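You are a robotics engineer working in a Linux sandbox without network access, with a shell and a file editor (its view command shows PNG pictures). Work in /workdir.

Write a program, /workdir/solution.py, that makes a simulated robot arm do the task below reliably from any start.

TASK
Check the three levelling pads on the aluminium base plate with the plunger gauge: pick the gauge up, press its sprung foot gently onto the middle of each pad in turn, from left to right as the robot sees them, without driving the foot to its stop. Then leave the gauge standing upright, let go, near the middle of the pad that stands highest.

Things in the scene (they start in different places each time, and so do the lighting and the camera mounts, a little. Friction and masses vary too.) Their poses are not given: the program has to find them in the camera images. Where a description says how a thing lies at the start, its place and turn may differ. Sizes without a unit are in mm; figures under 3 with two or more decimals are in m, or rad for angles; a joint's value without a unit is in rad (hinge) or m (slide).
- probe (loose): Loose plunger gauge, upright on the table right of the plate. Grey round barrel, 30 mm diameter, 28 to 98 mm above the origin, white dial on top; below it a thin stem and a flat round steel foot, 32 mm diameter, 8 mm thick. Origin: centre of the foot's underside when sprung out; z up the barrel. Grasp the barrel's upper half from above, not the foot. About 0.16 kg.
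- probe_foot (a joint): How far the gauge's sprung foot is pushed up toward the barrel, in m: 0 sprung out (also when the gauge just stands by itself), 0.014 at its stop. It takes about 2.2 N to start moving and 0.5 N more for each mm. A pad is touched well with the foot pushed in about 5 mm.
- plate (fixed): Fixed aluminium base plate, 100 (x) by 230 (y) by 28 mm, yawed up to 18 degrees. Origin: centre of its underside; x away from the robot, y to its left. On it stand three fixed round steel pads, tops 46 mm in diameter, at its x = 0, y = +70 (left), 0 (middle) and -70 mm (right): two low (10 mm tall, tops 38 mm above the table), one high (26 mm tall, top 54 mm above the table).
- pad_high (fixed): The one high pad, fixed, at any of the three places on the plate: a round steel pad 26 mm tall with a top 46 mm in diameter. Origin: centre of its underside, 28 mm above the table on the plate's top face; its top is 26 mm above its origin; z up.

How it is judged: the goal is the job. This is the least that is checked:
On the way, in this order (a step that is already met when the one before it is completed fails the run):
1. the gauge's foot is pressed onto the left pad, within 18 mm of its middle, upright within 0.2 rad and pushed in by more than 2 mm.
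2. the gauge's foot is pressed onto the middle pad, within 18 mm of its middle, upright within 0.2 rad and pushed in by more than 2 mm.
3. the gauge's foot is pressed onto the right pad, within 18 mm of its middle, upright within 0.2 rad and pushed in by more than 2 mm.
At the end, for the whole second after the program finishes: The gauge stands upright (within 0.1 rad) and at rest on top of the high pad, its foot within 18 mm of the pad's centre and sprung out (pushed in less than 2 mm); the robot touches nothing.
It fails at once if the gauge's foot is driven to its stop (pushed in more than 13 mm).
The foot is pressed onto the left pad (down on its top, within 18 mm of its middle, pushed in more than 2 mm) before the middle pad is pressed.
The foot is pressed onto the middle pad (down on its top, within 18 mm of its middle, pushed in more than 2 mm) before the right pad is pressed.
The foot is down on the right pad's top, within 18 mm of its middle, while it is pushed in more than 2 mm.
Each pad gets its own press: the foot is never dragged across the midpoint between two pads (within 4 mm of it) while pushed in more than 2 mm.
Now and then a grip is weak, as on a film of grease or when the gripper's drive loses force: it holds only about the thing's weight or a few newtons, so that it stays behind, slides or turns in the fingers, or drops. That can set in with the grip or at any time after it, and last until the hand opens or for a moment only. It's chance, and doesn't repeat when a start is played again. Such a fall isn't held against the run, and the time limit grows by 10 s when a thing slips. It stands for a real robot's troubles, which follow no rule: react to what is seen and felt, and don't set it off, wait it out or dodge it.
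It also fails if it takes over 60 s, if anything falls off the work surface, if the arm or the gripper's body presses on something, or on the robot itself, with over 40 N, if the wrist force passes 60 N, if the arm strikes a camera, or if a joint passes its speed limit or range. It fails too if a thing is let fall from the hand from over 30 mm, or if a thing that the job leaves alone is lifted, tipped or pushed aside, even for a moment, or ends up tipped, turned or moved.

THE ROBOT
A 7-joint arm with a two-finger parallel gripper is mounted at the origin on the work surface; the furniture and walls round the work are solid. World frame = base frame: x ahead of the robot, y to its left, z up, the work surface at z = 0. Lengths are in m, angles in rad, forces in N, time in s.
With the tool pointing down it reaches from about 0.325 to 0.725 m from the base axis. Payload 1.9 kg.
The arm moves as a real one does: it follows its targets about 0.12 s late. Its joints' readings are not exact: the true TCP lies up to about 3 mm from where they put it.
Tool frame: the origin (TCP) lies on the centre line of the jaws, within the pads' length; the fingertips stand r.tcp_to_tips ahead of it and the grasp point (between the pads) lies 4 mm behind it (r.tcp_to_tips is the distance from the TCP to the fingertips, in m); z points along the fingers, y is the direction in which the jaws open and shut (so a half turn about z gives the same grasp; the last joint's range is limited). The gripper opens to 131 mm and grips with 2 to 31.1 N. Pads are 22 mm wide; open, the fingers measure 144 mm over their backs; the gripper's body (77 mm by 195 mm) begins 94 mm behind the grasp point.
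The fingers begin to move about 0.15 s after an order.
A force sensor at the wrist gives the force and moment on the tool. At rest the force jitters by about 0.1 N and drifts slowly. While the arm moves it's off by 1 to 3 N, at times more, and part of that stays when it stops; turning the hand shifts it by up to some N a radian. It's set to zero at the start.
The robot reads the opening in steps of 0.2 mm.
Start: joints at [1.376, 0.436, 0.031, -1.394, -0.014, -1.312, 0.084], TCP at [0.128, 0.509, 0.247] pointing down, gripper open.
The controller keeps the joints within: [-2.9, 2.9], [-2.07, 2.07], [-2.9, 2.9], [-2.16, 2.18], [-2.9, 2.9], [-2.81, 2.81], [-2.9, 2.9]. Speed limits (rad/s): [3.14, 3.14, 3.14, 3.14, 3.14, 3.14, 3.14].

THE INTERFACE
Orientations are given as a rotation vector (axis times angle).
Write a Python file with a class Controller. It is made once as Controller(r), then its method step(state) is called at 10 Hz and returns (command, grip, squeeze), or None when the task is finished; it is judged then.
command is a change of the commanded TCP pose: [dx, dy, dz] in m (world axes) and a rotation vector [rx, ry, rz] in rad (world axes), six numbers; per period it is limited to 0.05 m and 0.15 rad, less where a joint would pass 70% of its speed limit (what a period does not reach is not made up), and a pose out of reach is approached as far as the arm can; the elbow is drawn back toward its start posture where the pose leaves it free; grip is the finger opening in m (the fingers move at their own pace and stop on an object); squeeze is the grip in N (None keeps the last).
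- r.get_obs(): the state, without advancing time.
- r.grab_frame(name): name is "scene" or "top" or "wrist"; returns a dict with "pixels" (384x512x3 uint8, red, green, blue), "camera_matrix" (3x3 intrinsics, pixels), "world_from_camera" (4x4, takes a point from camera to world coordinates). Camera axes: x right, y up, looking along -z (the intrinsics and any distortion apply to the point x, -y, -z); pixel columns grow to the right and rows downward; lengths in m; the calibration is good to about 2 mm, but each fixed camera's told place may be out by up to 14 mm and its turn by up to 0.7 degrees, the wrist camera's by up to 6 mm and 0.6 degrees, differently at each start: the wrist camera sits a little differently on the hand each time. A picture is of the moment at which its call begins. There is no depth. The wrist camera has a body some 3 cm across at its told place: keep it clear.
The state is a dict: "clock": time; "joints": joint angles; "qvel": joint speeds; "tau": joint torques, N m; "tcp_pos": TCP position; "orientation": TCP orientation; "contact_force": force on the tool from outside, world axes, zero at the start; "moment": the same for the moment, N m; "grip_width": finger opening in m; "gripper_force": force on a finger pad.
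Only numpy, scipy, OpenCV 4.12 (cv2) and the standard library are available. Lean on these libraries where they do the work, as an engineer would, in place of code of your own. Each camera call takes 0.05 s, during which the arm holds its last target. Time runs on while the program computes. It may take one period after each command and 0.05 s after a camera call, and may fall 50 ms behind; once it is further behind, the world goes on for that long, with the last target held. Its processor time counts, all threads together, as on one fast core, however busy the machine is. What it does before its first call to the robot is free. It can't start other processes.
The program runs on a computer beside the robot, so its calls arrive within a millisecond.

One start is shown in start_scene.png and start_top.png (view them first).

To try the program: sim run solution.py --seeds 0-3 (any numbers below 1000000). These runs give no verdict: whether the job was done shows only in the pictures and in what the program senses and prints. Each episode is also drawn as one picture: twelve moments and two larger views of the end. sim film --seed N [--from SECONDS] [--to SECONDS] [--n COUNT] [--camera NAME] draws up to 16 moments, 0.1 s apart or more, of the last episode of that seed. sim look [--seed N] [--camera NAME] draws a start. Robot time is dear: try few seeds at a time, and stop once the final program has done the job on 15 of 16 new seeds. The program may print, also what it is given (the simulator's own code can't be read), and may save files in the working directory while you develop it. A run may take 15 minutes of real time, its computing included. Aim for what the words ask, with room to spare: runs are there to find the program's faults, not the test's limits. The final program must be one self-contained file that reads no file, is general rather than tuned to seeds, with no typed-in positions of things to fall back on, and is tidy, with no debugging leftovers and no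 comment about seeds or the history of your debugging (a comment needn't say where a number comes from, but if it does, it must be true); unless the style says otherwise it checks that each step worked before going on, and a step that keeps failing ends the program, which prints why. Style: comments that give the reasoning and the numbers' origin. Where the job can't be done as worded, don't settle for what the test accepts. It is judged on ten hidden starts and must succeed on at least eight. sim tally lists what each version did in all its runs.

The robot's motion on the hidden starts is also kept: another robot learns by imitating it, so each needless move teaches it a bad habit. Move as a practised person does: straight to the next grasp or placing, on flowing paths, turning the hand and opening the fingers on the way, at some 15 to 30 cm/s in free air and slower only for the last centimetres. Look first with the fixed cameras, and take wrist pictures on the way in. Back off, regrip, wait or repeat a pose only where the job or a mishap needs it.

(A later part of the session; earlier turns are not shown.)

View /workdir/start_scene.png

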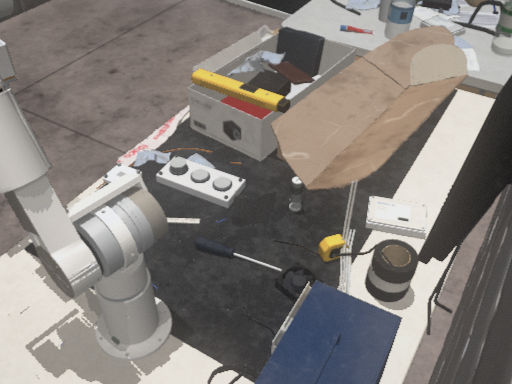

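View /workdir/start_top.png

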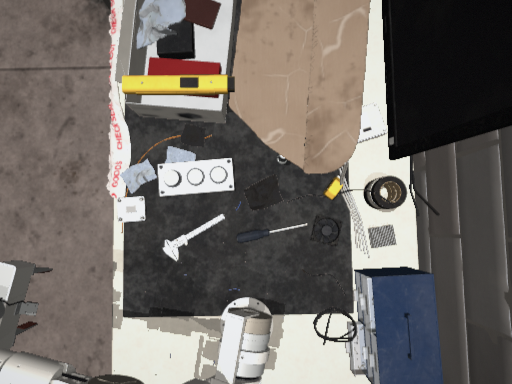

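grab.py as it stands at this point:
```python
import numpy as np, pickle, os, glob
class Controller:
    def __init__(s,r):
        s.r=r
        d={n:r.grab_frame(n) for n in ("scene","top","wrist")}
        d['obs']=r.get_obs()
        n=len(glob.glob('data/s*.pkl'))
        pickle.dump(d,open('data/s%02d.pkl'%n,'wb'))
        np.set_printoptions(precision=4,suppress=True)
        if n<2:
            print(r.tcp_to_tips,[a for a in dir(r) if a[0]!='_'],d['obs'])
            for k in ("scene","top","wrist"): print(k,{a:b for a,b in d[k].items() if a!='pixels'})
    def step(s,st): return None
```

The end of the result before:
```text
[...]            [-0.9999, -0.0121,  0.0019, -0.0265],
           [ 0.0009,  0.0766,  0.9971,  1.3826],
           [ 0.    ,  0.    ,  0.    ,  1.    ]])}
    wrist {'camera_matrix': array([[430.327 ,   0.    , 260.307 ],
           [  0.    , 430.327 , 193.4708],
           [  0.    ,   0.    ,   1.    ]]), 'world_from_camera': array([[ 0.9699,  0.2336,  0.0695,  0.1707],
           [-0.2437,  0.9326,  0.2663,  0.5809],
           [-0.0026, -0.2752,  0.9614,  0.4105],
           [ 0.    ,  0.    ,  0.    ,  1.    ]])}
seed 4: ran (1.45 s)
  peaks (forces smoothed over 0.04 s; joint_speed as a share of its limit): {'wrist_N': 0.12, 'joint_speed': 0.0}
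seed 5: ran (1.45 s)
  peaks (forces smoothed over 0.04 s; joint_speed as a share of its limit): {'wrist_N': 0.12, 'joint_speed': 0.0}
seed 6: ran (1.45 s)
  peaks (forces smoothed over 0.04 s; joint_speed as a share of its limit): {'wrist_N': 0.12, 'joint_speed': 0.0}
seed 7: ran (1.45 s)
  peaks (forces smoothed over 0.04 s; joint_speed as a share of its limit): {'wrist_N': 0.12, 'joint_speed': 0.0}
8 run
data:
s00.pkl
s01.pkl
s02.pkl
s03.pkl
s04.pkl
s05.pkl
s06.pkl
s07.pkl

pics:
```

```bash
cd /workdir; cat > v.py <<'E'
import pickle,cv2,numpy as np,glob
D=[pickle.load(open(f,'rb')) for f in sorted(glob.glob('data/s*.pkl'))]
def mont(ims,c):
    while len(ims)%c: ims.append(ims[0]*0)
    return np.vstack([np.hstack(ims[i:i+c]) for i in range(0,len(ims),c)])[...,::-1]
cv2.imwrite('pics/top.png',mont([cv2.resize(d['top']['pixels'][90:270,120:380],None,fx=2.5,fy=2.5,interpolation=cv2.INTER_CUBIC) for d in D],3))
cv2.imwrite('pics/scene.png',mont([cv2.resize(d['scene']['pixels'][100:280,120:380],None,fx=2.5,fy=2.5,interpolation=cv2.INTER_CUBIC) for d in D],3))
cv2.imwrite('pics/full.png',mont([d[k]['pixels'] for d in D[:3] for k in ('scene','top','wrist')],3))
E
python3 v.py
```

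View /workdir/pics/top.png

View /workdir/pics/scene.png

View /workdir/pics/full.png

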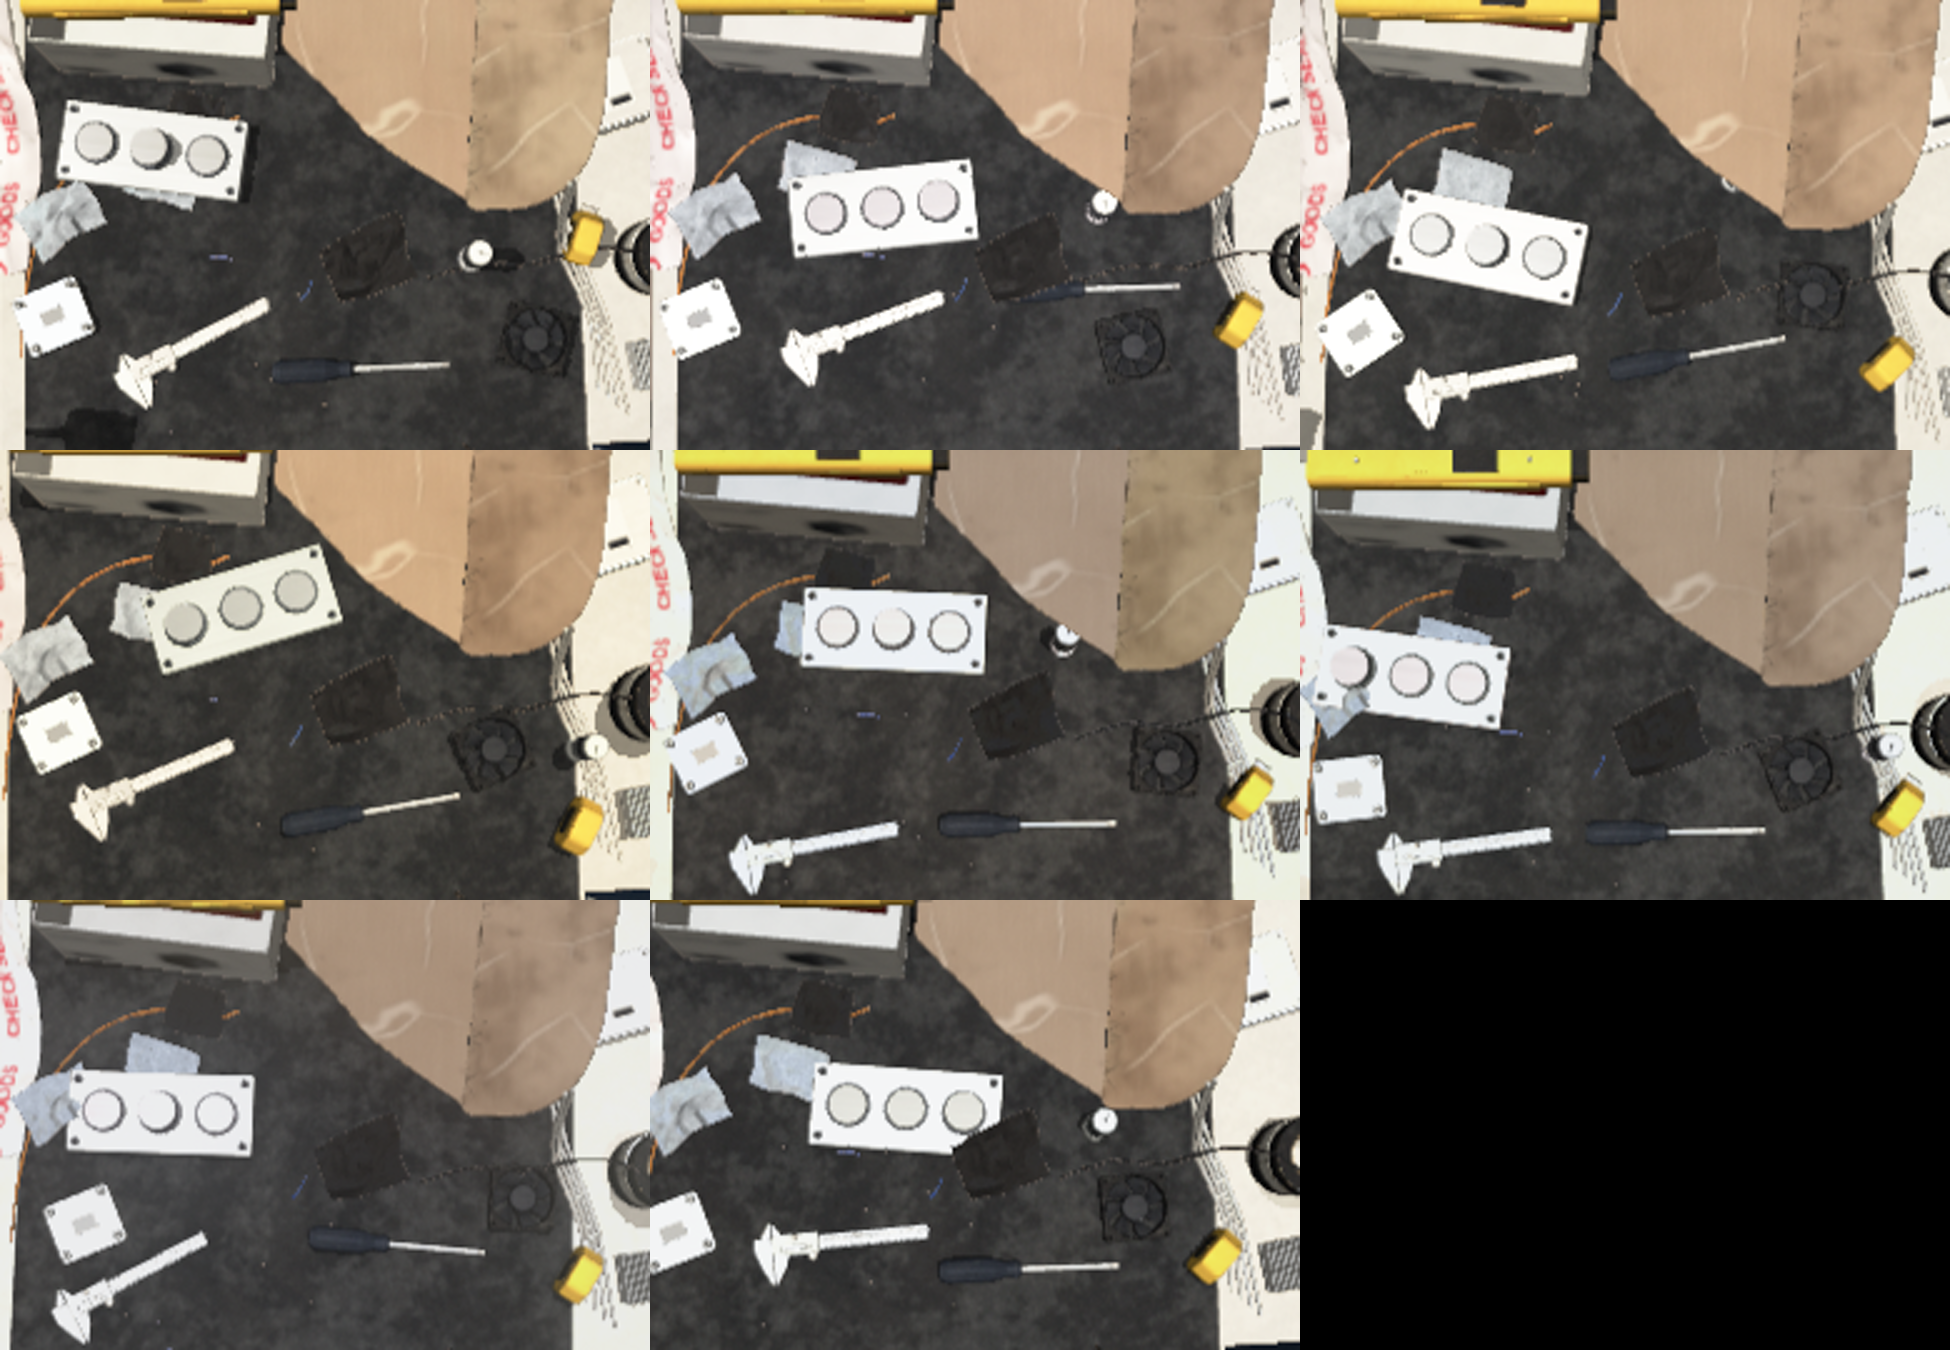

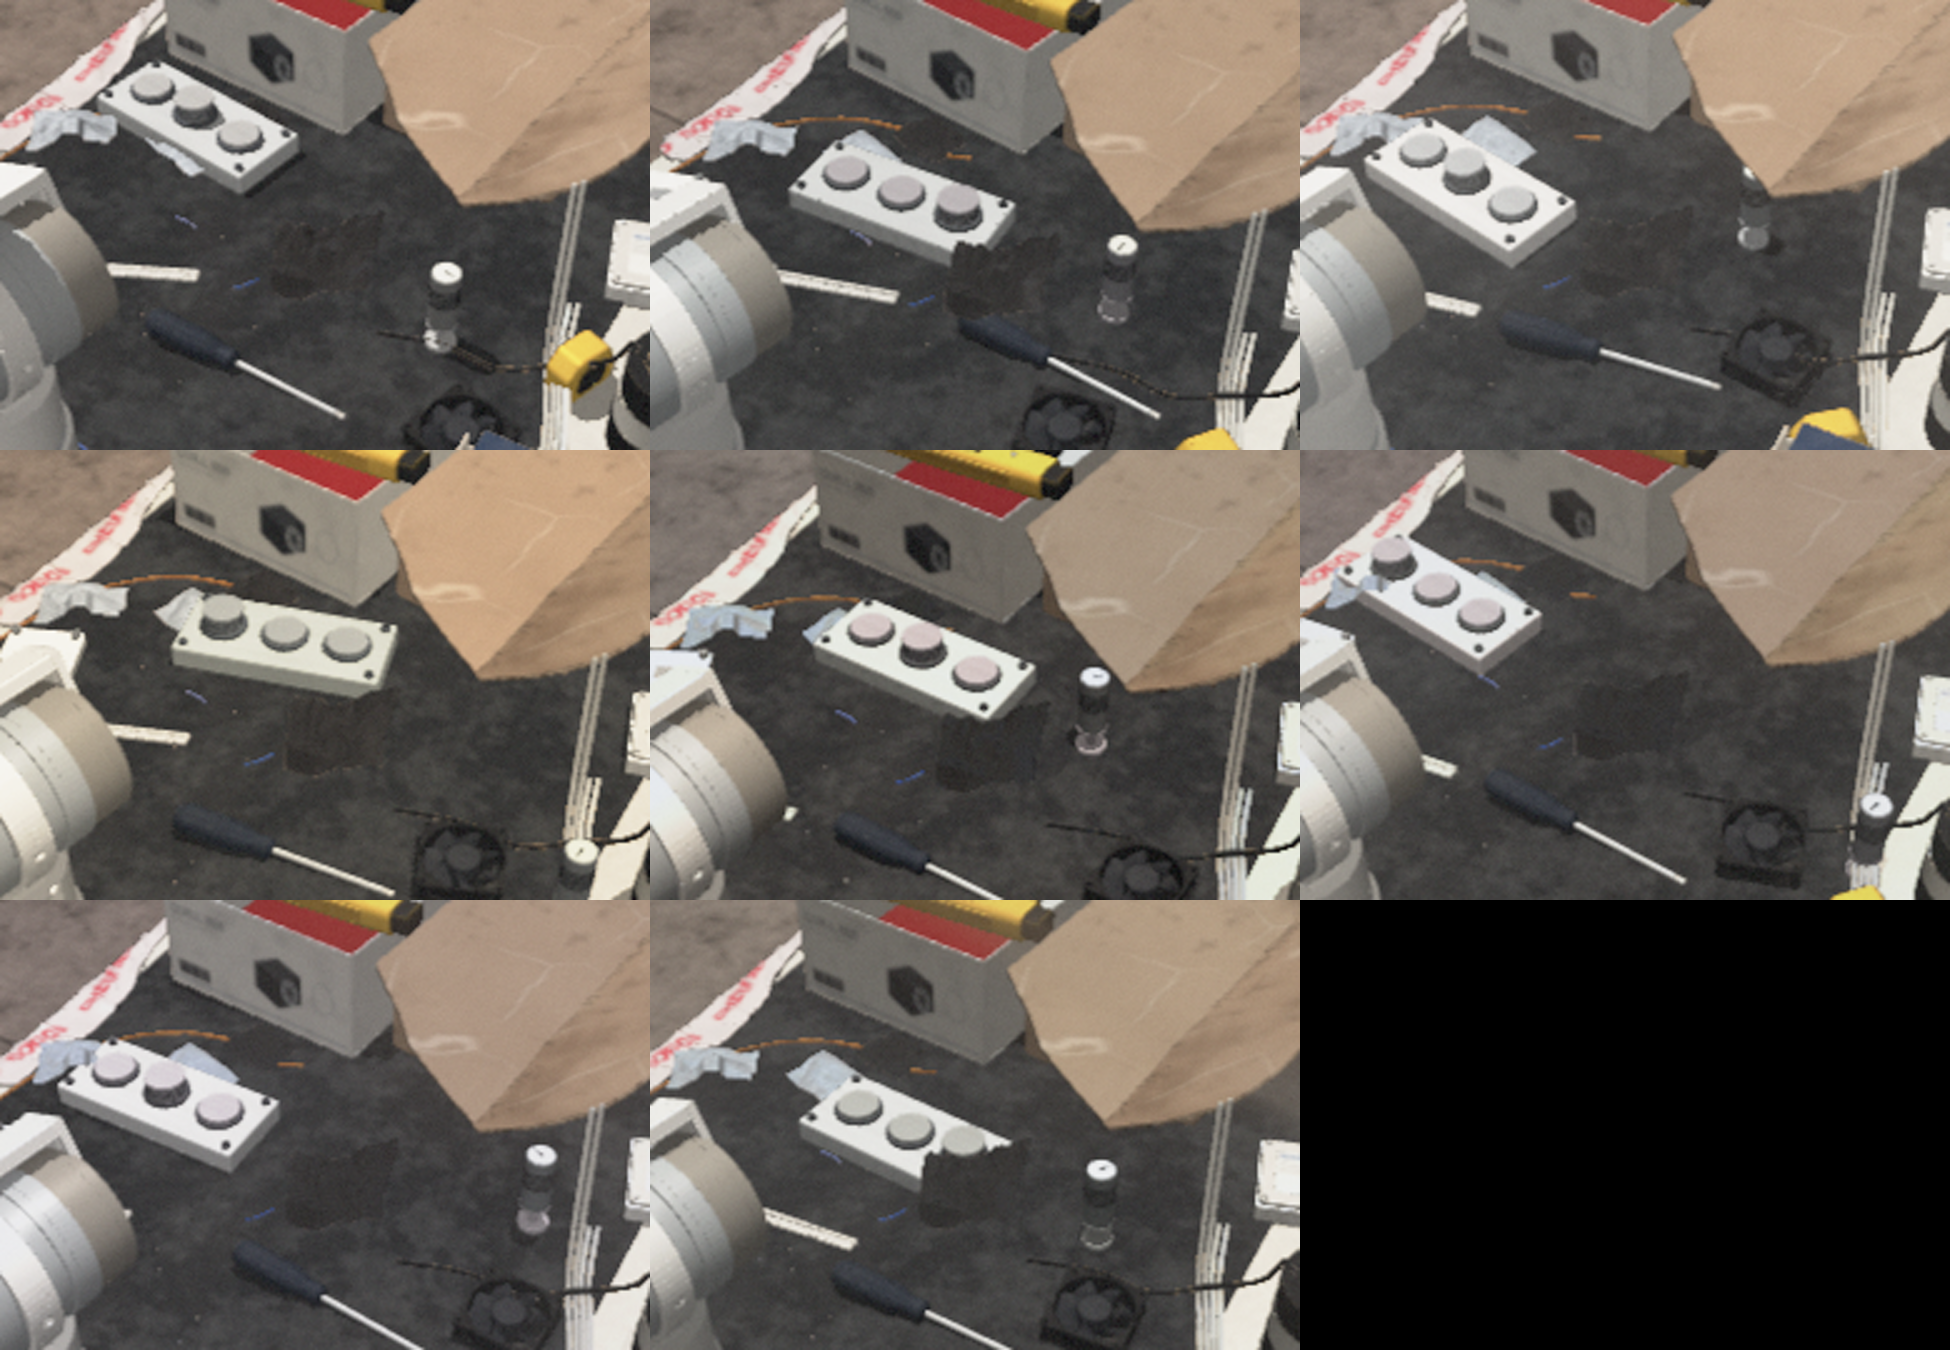

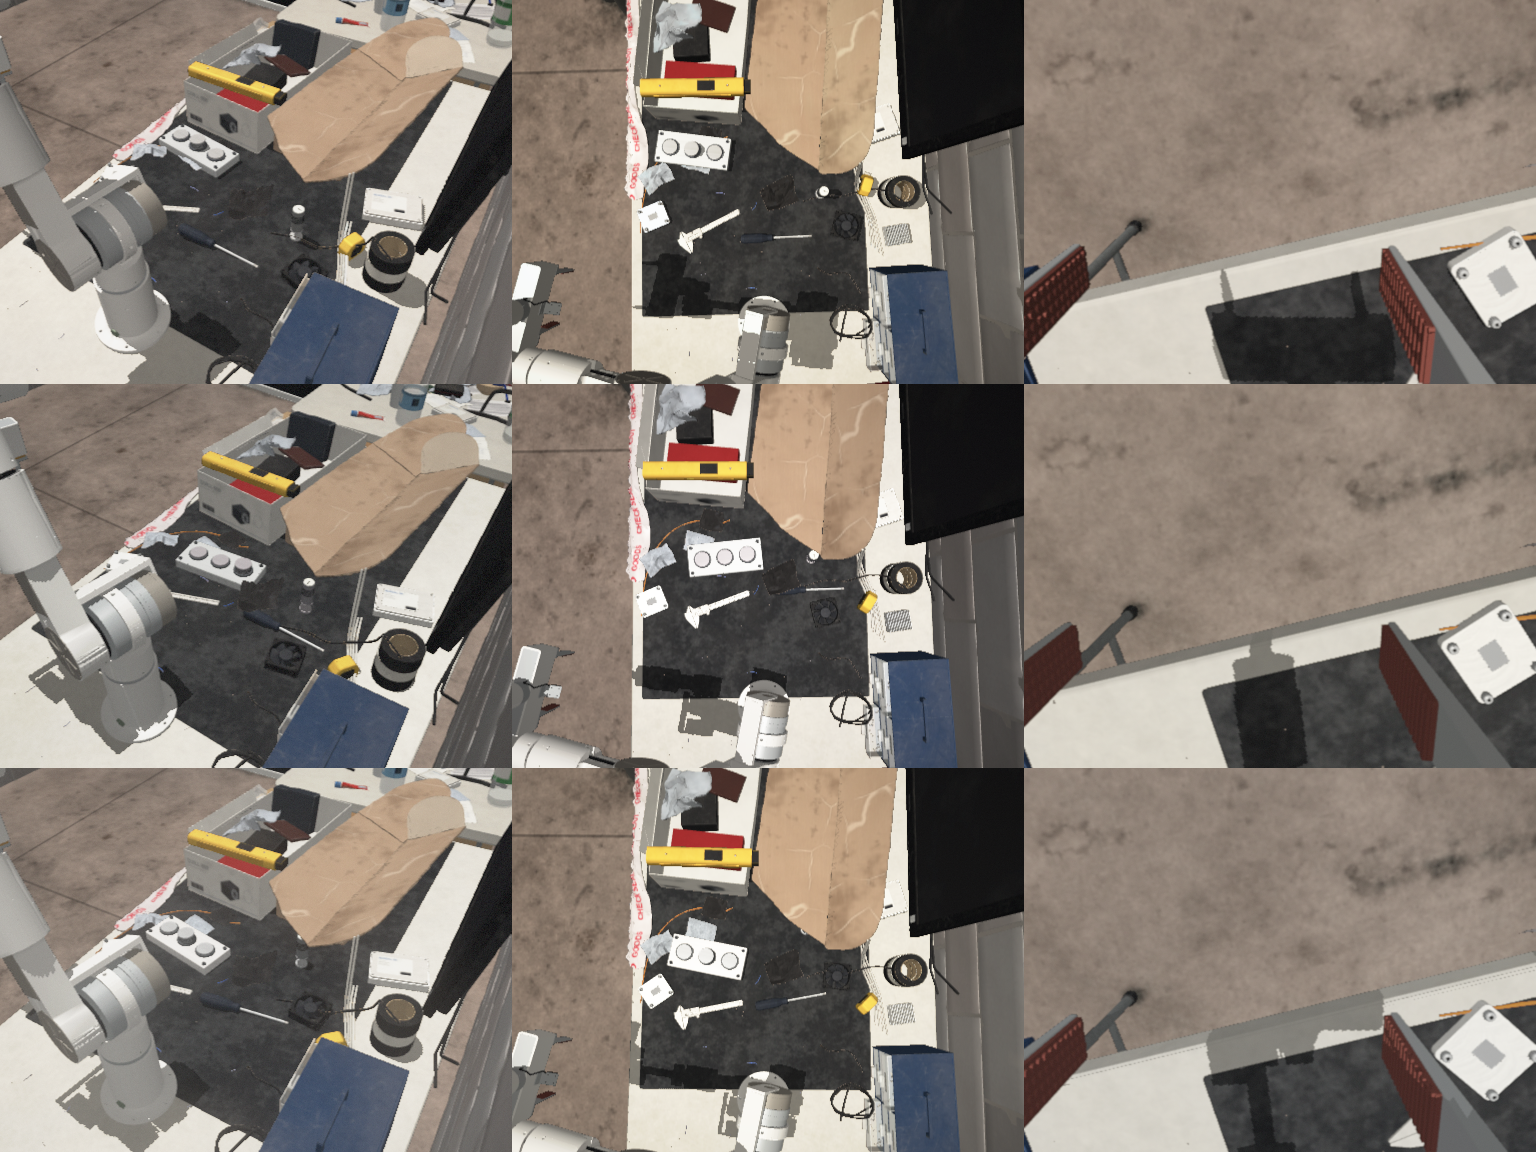

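```bash
cd /workdir; cat > geo.py <<'E'
import pickle,cv2,numpy as np,glob
np.set_printoptions(precision=4,suppress=True,linewidth=150)
D=[pickle.load(open(f,'rb')) for f in sorted(glob.glob('data/s*.pkl'))]
def ray(f,uv):
    K=f['camera_matrix'];T=f['world_from_camera']
    d=T[:3,:3]@np.array([(uv[0]-K[0,2])/K[0,0],-(uv[1]-K[1,2])/K[1,1],-1]);return T[:3,3],d/np.linalg.norm(d)
def tri(obs):
    A=0;b=0
    for f,uv in obs:
        o,d=ray(f,uv);M=np.eye(3)-np.outer(d,d);A=A+M;b=b+M@o
    p=np.linalg.solve(A,b);return p,np.linalg.norm(M@(p-o))
def onz(f,uv,z):
    o,d=ray(f,uv);return o+d*(z-o[2])/d[2]
E
python3 - <<'E'
from geo import *
def P(i,t,s):
    ox,oy=650*(i%3),450*(i//3)
    return tri([(D[i]['top'],((t[0]-ox+.5)/2.5-.5+120,(t[1]-oy+.5)/2.5-.5+90)),(D[i]['scene'],((s[0]-ox+.5)/2.5-.5+120,(s[1]-oy+.5)/2.5-.5+100))])
print('flap tip',P(0,(468,208),(462,205)),P(1,(1124,208),(1140,229)),P(3,(461,652),(478,679)))
print('flap left',P(0,(282,45),(369,42)))
print('flap mark',P(0,(397,117),(438,120)))
print('dial',P(0,(479,252),(446,272)),P(1,(1104,202),(1122,245)),P(3,(594,745),(580,852)),P(4,(1067,636),(1095,677)),P(5,(1889,745),(1877,804)),P(7,(1105,1120),(1101,1170)))
print(onz(D[2]['scene'],((1752-1300)/2.5+120,238/2.5+100),.008),onz(D[6]['scene'],(541/2.5+120,(1155-900)/2.5+100),.1))
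print('rag',P(0,(403,214),(382,212)),P(0,(340,300),(277,297)))
print('box',P(0,(273,85),(345,133)))
for i,t in [(0,(152,148)),(1,(882,207)),(2,(1486,245)),(3,(240,607)),(4,(893,628)),(5,(1410,675)),(6,(158,1110)),(7,(905,1108))]:
    print(onz(D[i]['top'],((t[0]%650)/2.5+120,(t[1]%450)/2.5+90),.04))
from scipy.spatial.transform import Rotation as R
o=D[0]['obs'];T=np.eye(4);T[:3,:3]=R.from_rotvec(o['orientation']).as_matrix();T[:3,3]=o['tcp_pos'];print(T);print(np.linalg.inv(T)@D[0]['wrist']['world_from_camera'])
for i in (2,):
  cv2.imwrite('pics/a.png',np.hstack([cv2.resize(D[i][k]['pixels'],None,fx=2,fy=2,interpolation=cv2.INTER_CUBIC) for k in ('scene','top')])[...,::-1])
E
```

View /workdir/pics/a.png

```text
flap tip (array([ 0.4465, -0.1651,  0.1289]), np.float64(0.00649361524451871)) (array([ 0.4396, -0.1773,  0.1421]), np.float64(0.006130064382705067)) (array([ 0.4352, -0.1636,  0.1392]), np.float64(0.01223533602596599))
flap left (array([0.6458, 0.0473, 0.1239]), np.float64(0.009058754174671004))
flap mark (array([ 0.5551, -0.0853,  0.1274]), np.float64(0.008455867140162202))
dial (array([ 0.3971, -0.1786,  0.0884]), np.float64(0.008826893171830098)) (array([ 0.4505, -0.158 ,  0.103 ]), np.float64(0.007208012110424584)) (array([ 0.3286, -0.3169,  0.095 ]), np.float64(0.010466561507742276)) (array([ 0.4801, -0.1196,  0.1014]), np.float64(0.001339410846686297)) (array([ 0.3565, -0.3133,  0.0997]), np.float64(0.004134694642347086)) (array([ 0.4293, -0.1761,  0.0849]), np.float64(0.004490245012293108))
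[ 0.5073 -0.132   0.008 ] [ 0.4925 -0.2142  0.1   ]
rag (array([ 0.4434, -0.0873,  0.0877]), np.float64(0.012258634923954076)) (array([ 0.3495, -0.0136,  0.0093]), np.float64(0.006355274818445144))
box (array([ 0.6284,  0.067 , -0.0009]), np.float64(0.009322702977984806))
[0.5477 0.2088 0.04  ]
[0.4576 0.1014 0.04  ]
[0.4326 0.1752 0.04  ]
[0.4979 0.0998 0.04  ]
[0.5032 0.0901 0.04  ]
[0.4613 0.2436 0.04  ]
[0.4427 0.1884 0.04  ]
[0.4521 0.0535 0.04  ]
[[ 0.2436  0.9699 -0.0042  0.127 ]
 [ 0.9698 -0.2436 -0.0089  0.509 ]
 [-0.0097 -0.0019 -1.      0.2415]
 [ 0.      0.      0.      1.    ]]
[[-0.0001  0.964   0.2659  0.0788]
 [ 1.     -0.0001  0.0007  0.0246]
 [ 0.0007  0.2659 -0.964  -0.1699]
 [ 0.      0.      0.      1.    ]]
```

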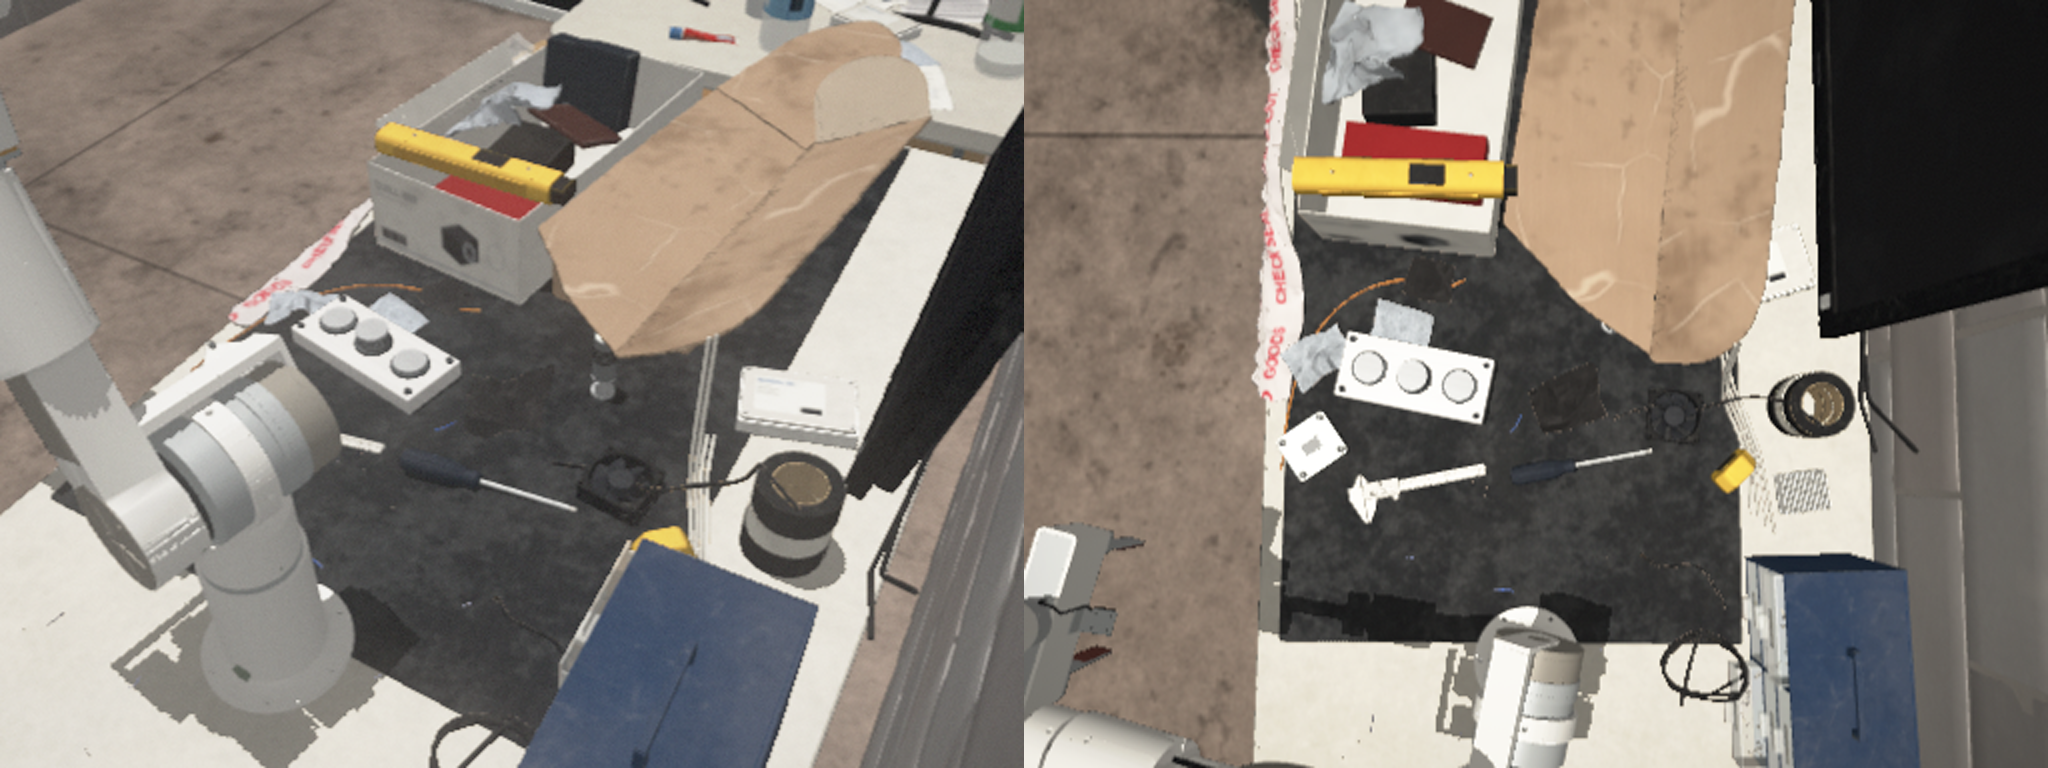

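```bash
cd /workdir; sim run grab.py --seeds 8-31 | tail -1; cat > v.py <<'E'
from geo import *
def mont(ims,c):
    while len(ims)%c: ims.append(ims[0]*0)
    return np.vstack([np.hstack(ims[i:i+c]) for i in range(0,len(ims),c)])[...,::-1]
def lab(im,t): cv2.putText(im,str(t),(3,15),0,.6,(255,255,0),2);return im
cv2.imwrite('pics/scene.png',mont([lab(cv2.resize(d['scene']['pixels'][110:300,140:380],None,fx=1.66,fy=1.66,interpolation=cv2.INTER_CUBIC),i) for i,d in enumerate(D) if i>7],5))
cv2.imwrite('pics/top.png',mont([lab(cv2.resize(d['top']['pixels'][110:250,120:380],None,fx=1.5,fy=1.5,interpolation=cv2.INTER_CUBIC),i) for i,d in enumerate(D) if i>7],5))
E
python3 v.py
```

View /workdir/pics/scene.png

View /workdir/pics/top.png

```text
24 run
```

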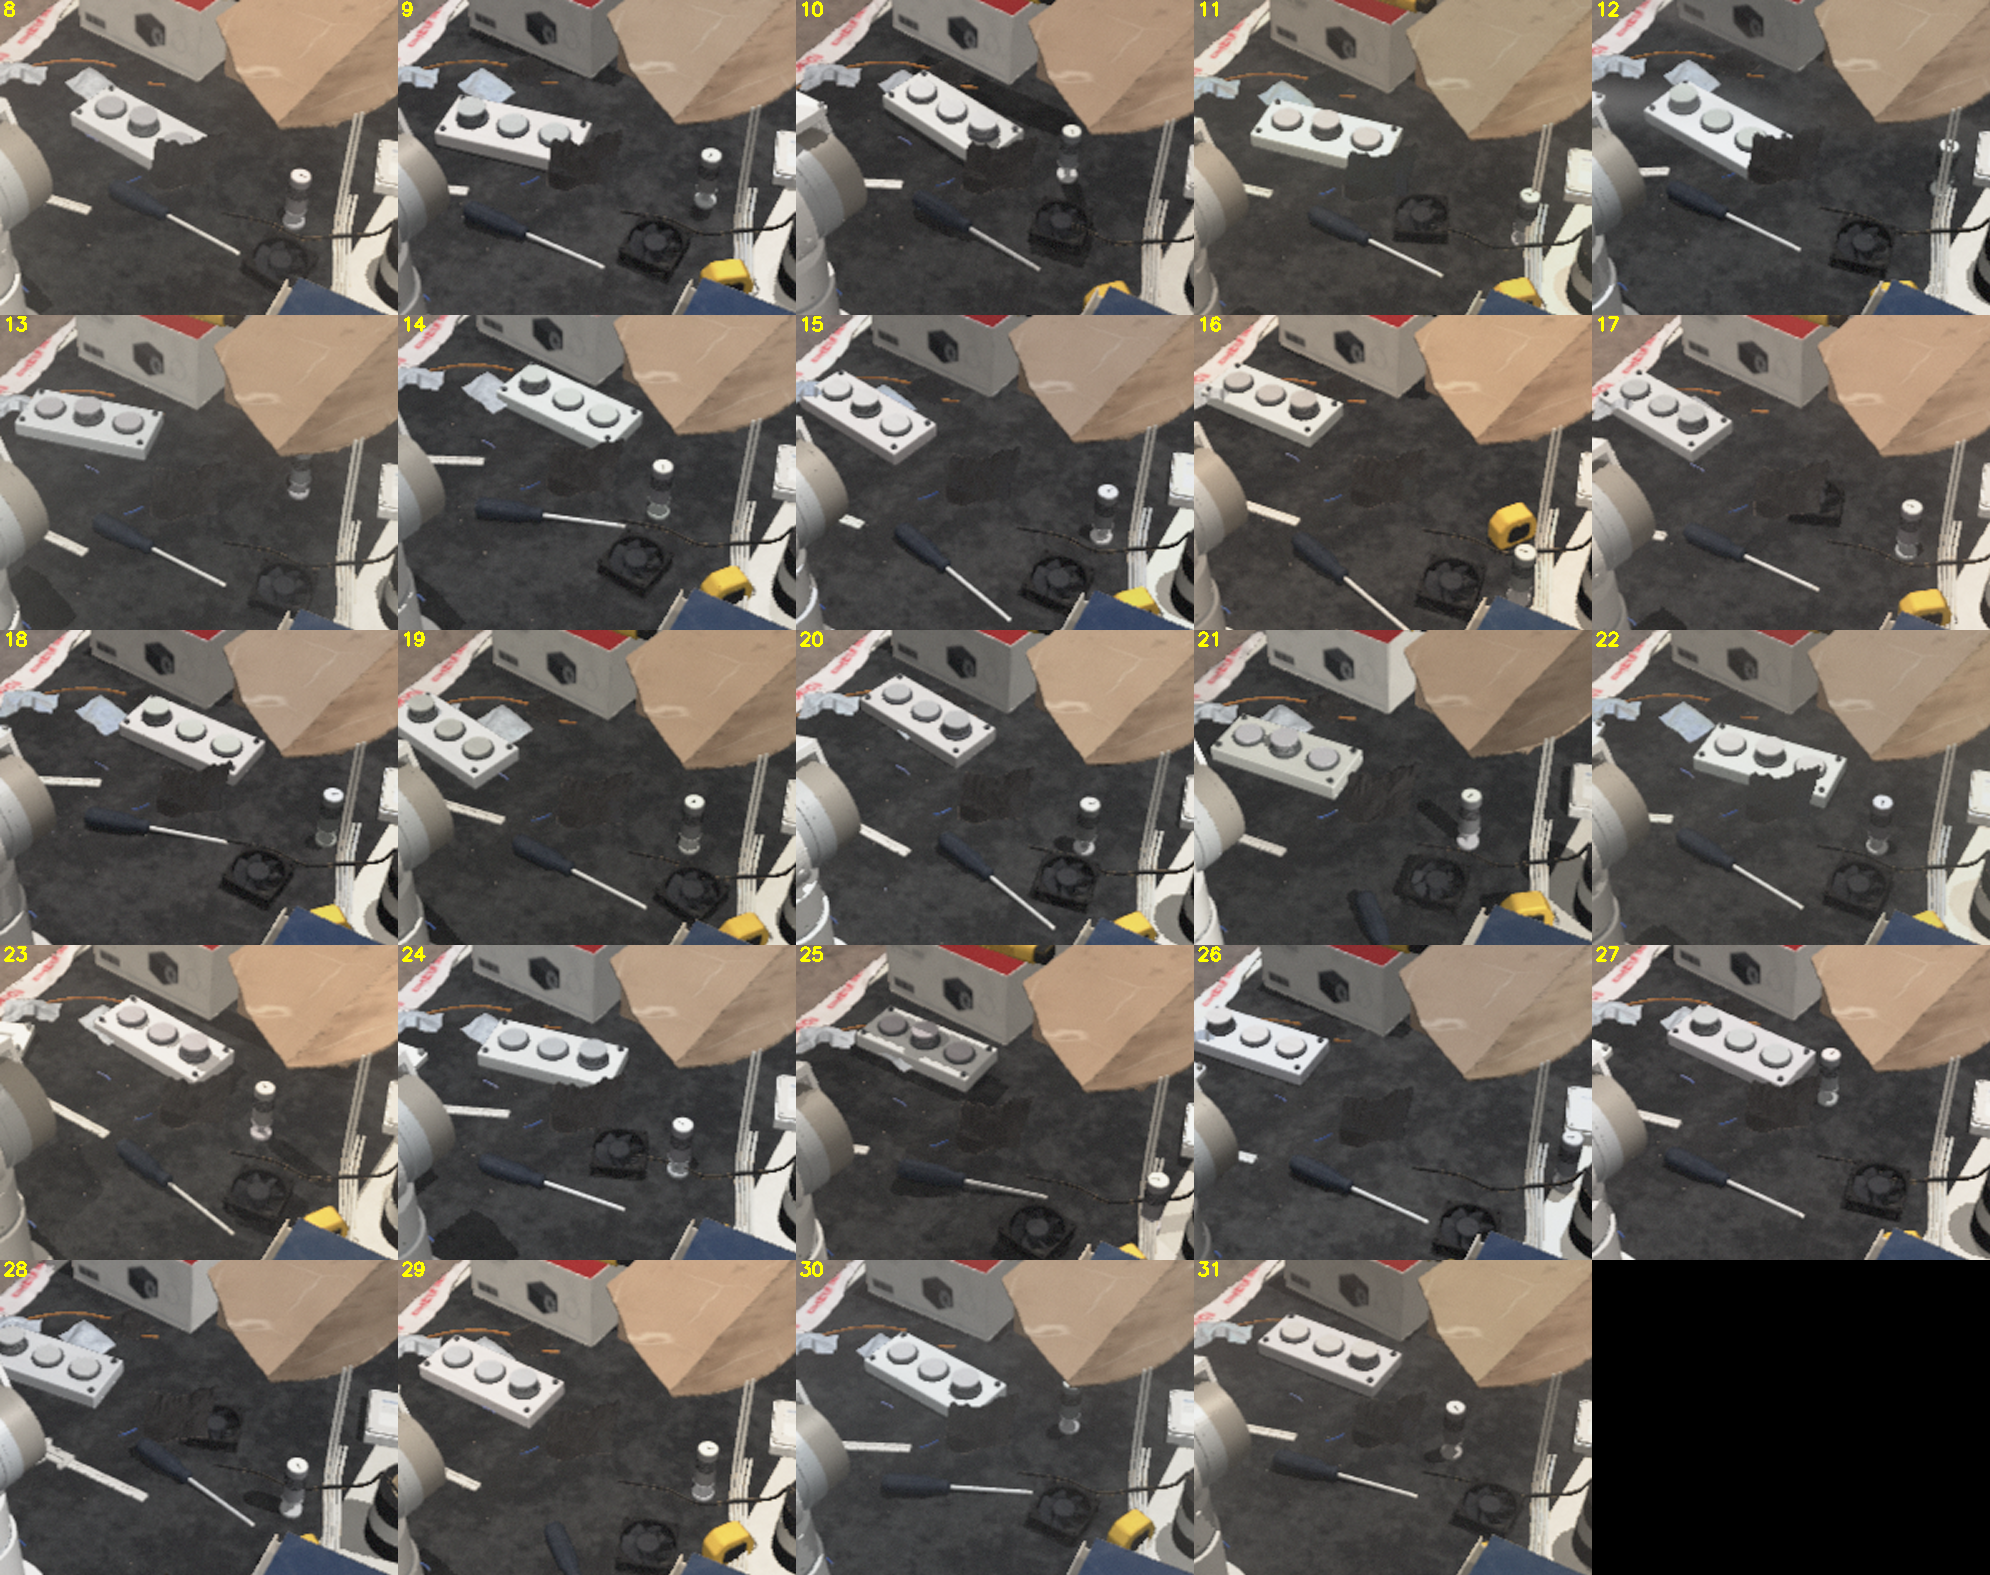

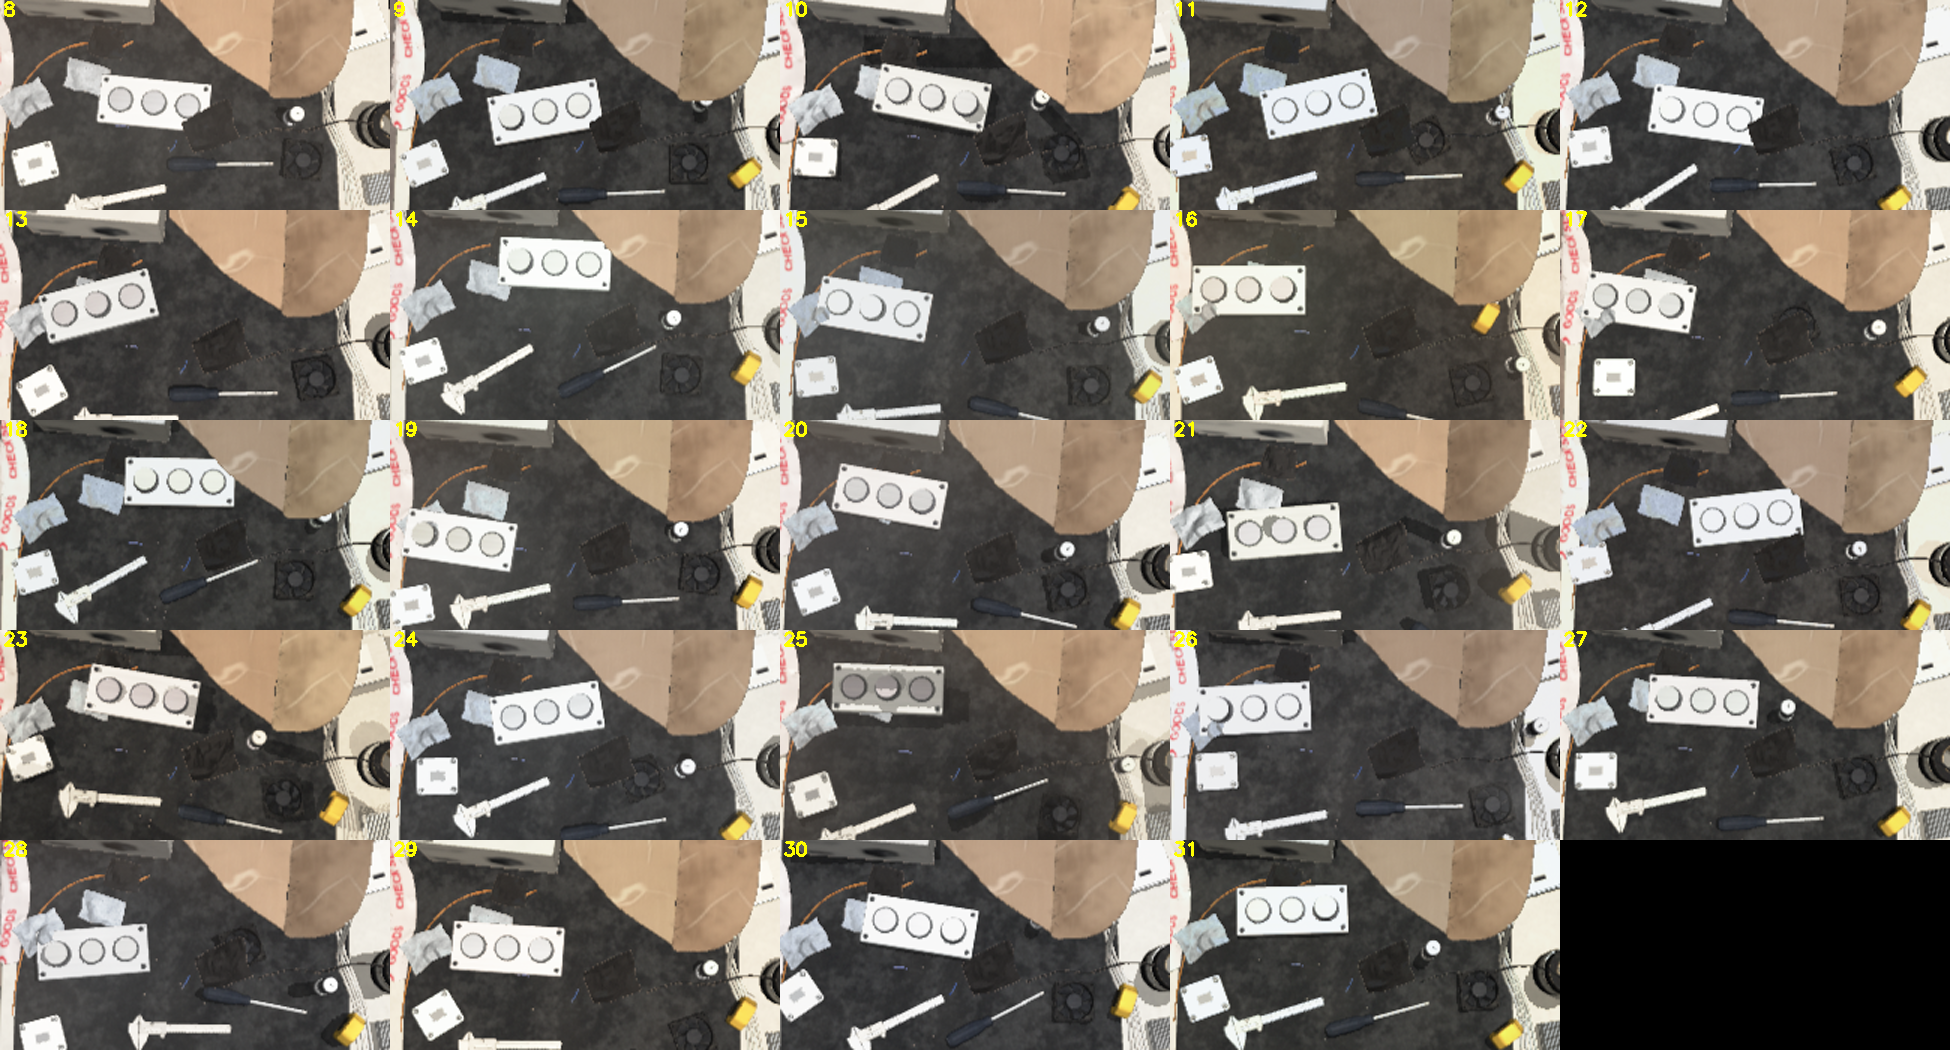

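```bash
cd /workdir; python3 - <<'E'
from geo import *
def S(i,u,v):
    k=i-8;return ((u-398*(k%5)+.5)/1.66-.5+140,(v-315*(k//5)+.5)/1.66-.5+110)
for i,u,v,z in [(13,299,493,.008),(30,1069,1425,.008),(12,1948,146,.1),(26,1573,1138,.1),(16,1524,552,.1),(27,1831,1054,.1),(28,297,1465,.1)]:
    print(i,onz(D[i]['scene'],S(i,u,v),z),D[i]['scene']['world_from_camera'][0,3])
print([round(D[i]['scene']['world_from_camera'][0,3],5) for i in range(8)])
def up(im): return cv2.resize(im,None,fx=8,fy=8,interpolation=cv2.INTER_NEAREST)
ims=[]
for i,u,v in [(13,299,470),(30,1069,1402),(12,1948,170),(21,1470,820),(17,1908,530),(31,1455,1430)]:
    a,b=map(int,S(i,u,v));ims.append(up(D[i]['scene']['pixels'][b-30:b+30,a-18:a+18]))
cv2.imwrite('pics/a.png',np.hstack(ims)[...,::-1])
E
cat > ex.py <<'E'
import numpy as np, pickle, glob
from scipy.spatial.transform import Rotation as R
from geo import D,onz
def down(y): return R.from_euler('z',y)*R.from_euler('x',np.pi)
G={6:(0.4925,-0.214),13:(0.515,-0.165),0:(0.397,-0.179)}
class Controller:
    def __init__(s,r):
        s.r=r;f=r.grab_frame('scene')
        s.i=int(np.argmin([abs(d['scene']['world_from_camera']-f['world_from_camera']).sum() for d in D]))
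        print('idx',s.i);s.st=r.get_obs();s.p=s.st['tcp_pos'].copy();s.R=R.from_rotvec(s.st['orientation']);s.g=s.run();s.log=[];s.fr=[];s.w=.07
    def go(s,p,Rt,n,ev):
        p0,R0=s.p.copy(),s.R;rv=(Rt*R0.inv()).as_rotvec()
        for k in range(1,n+1):
            u=k/n;u=u*u*(3-2*u);q=p0+(np.array(p)-p0)*u;Q=R.from_rotvec(rv*u)*R0
            c=np.r_[q-s.p,(Q*s.R.inv()).as_rotvec()];s.p,s.R=q,Q
            if ev and k%ev==0: s.fr.append((s.r.get_obs(),s.r.grab_frame('wrist')))
            yield c
    def run(s):
        g=np.array(G[s.i]);Q=down(np.radians(150))
        yield from s.go([.42,.15,.22],down(np.radians(120)),20,4)
        yield from s.go([g[0]-.08,g[1]+.05,.18],Q,18,3)
        yield from s.go([g[0],g[1],.165],Q,8,2)
        yield from s.go([g[0],g[1],.165],Q,4,4)
        f0=s.st['contact_force'][2]
        for k in range(24):
            yield from s.go(s.p-[0,0,.002],Q,1,1 if k%8==7 else 0)
            if s.st['contact_force'][2]-f0>4: print('touch',s.st['tcp_pos']);break
        yield from s.go(s.p,Q,4,4)
    def step(s,st):
        s.st=st;s.log.append((st,s.p.copy()));c=next(s.g,None)
        if c is None:
            pickle.dump((s.log,s.fr),open('data/e%02d.pkl'%s.i,'wb'));return None
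        return c,s.w,20
E
sed -i 's/^from geo import D,onz/D=[pickle.load(open(f,"rb")) for f in sorted(glob.glob("data\/s*.pkl"))]/' ex.py
sim run ex.py --seeds 6
```

View /workdir/pics/a.png

```text
13 [ 0.515  -0.1662  0.008 ] -0.3987572746954194
30 [ 0.4736 -0.1506  0.008 ] -0.4041124180570318
12 [ 0.4901 -0.2731  0.1   ] -0.3872371111717102
26 [ 0.432  -0.3278  0.1   ] -0.4029515310978045
16 [ 0.3289 -0.2901  0.1   ] -0.38994380243562315
27 [ 0.4783 -0.0809  0.1   ] -0.3877673878328183
28 [ 0.3534 -0.2672  0.1   ] -0.4025988584925796
[np.float64(-0.40929), np.float64(-0.39713), np.float64(-0.40206), np.float64(-0.38243), np.float64(-0.39134), np.float64(-0.3915), np.float64(-0.38245), np.float64(-0.41813)]
seed 6: ran (10.15 s)
  peaks (forces smoothed over 0.04 s; joint_speed as a share of its limit): {'wrist_N': 2.05, 'joint_speed': 0.45}
  printed:
    idx 6
seed 6 drawn, picture: /workdir/pics/film_33_6.png
1 run
```

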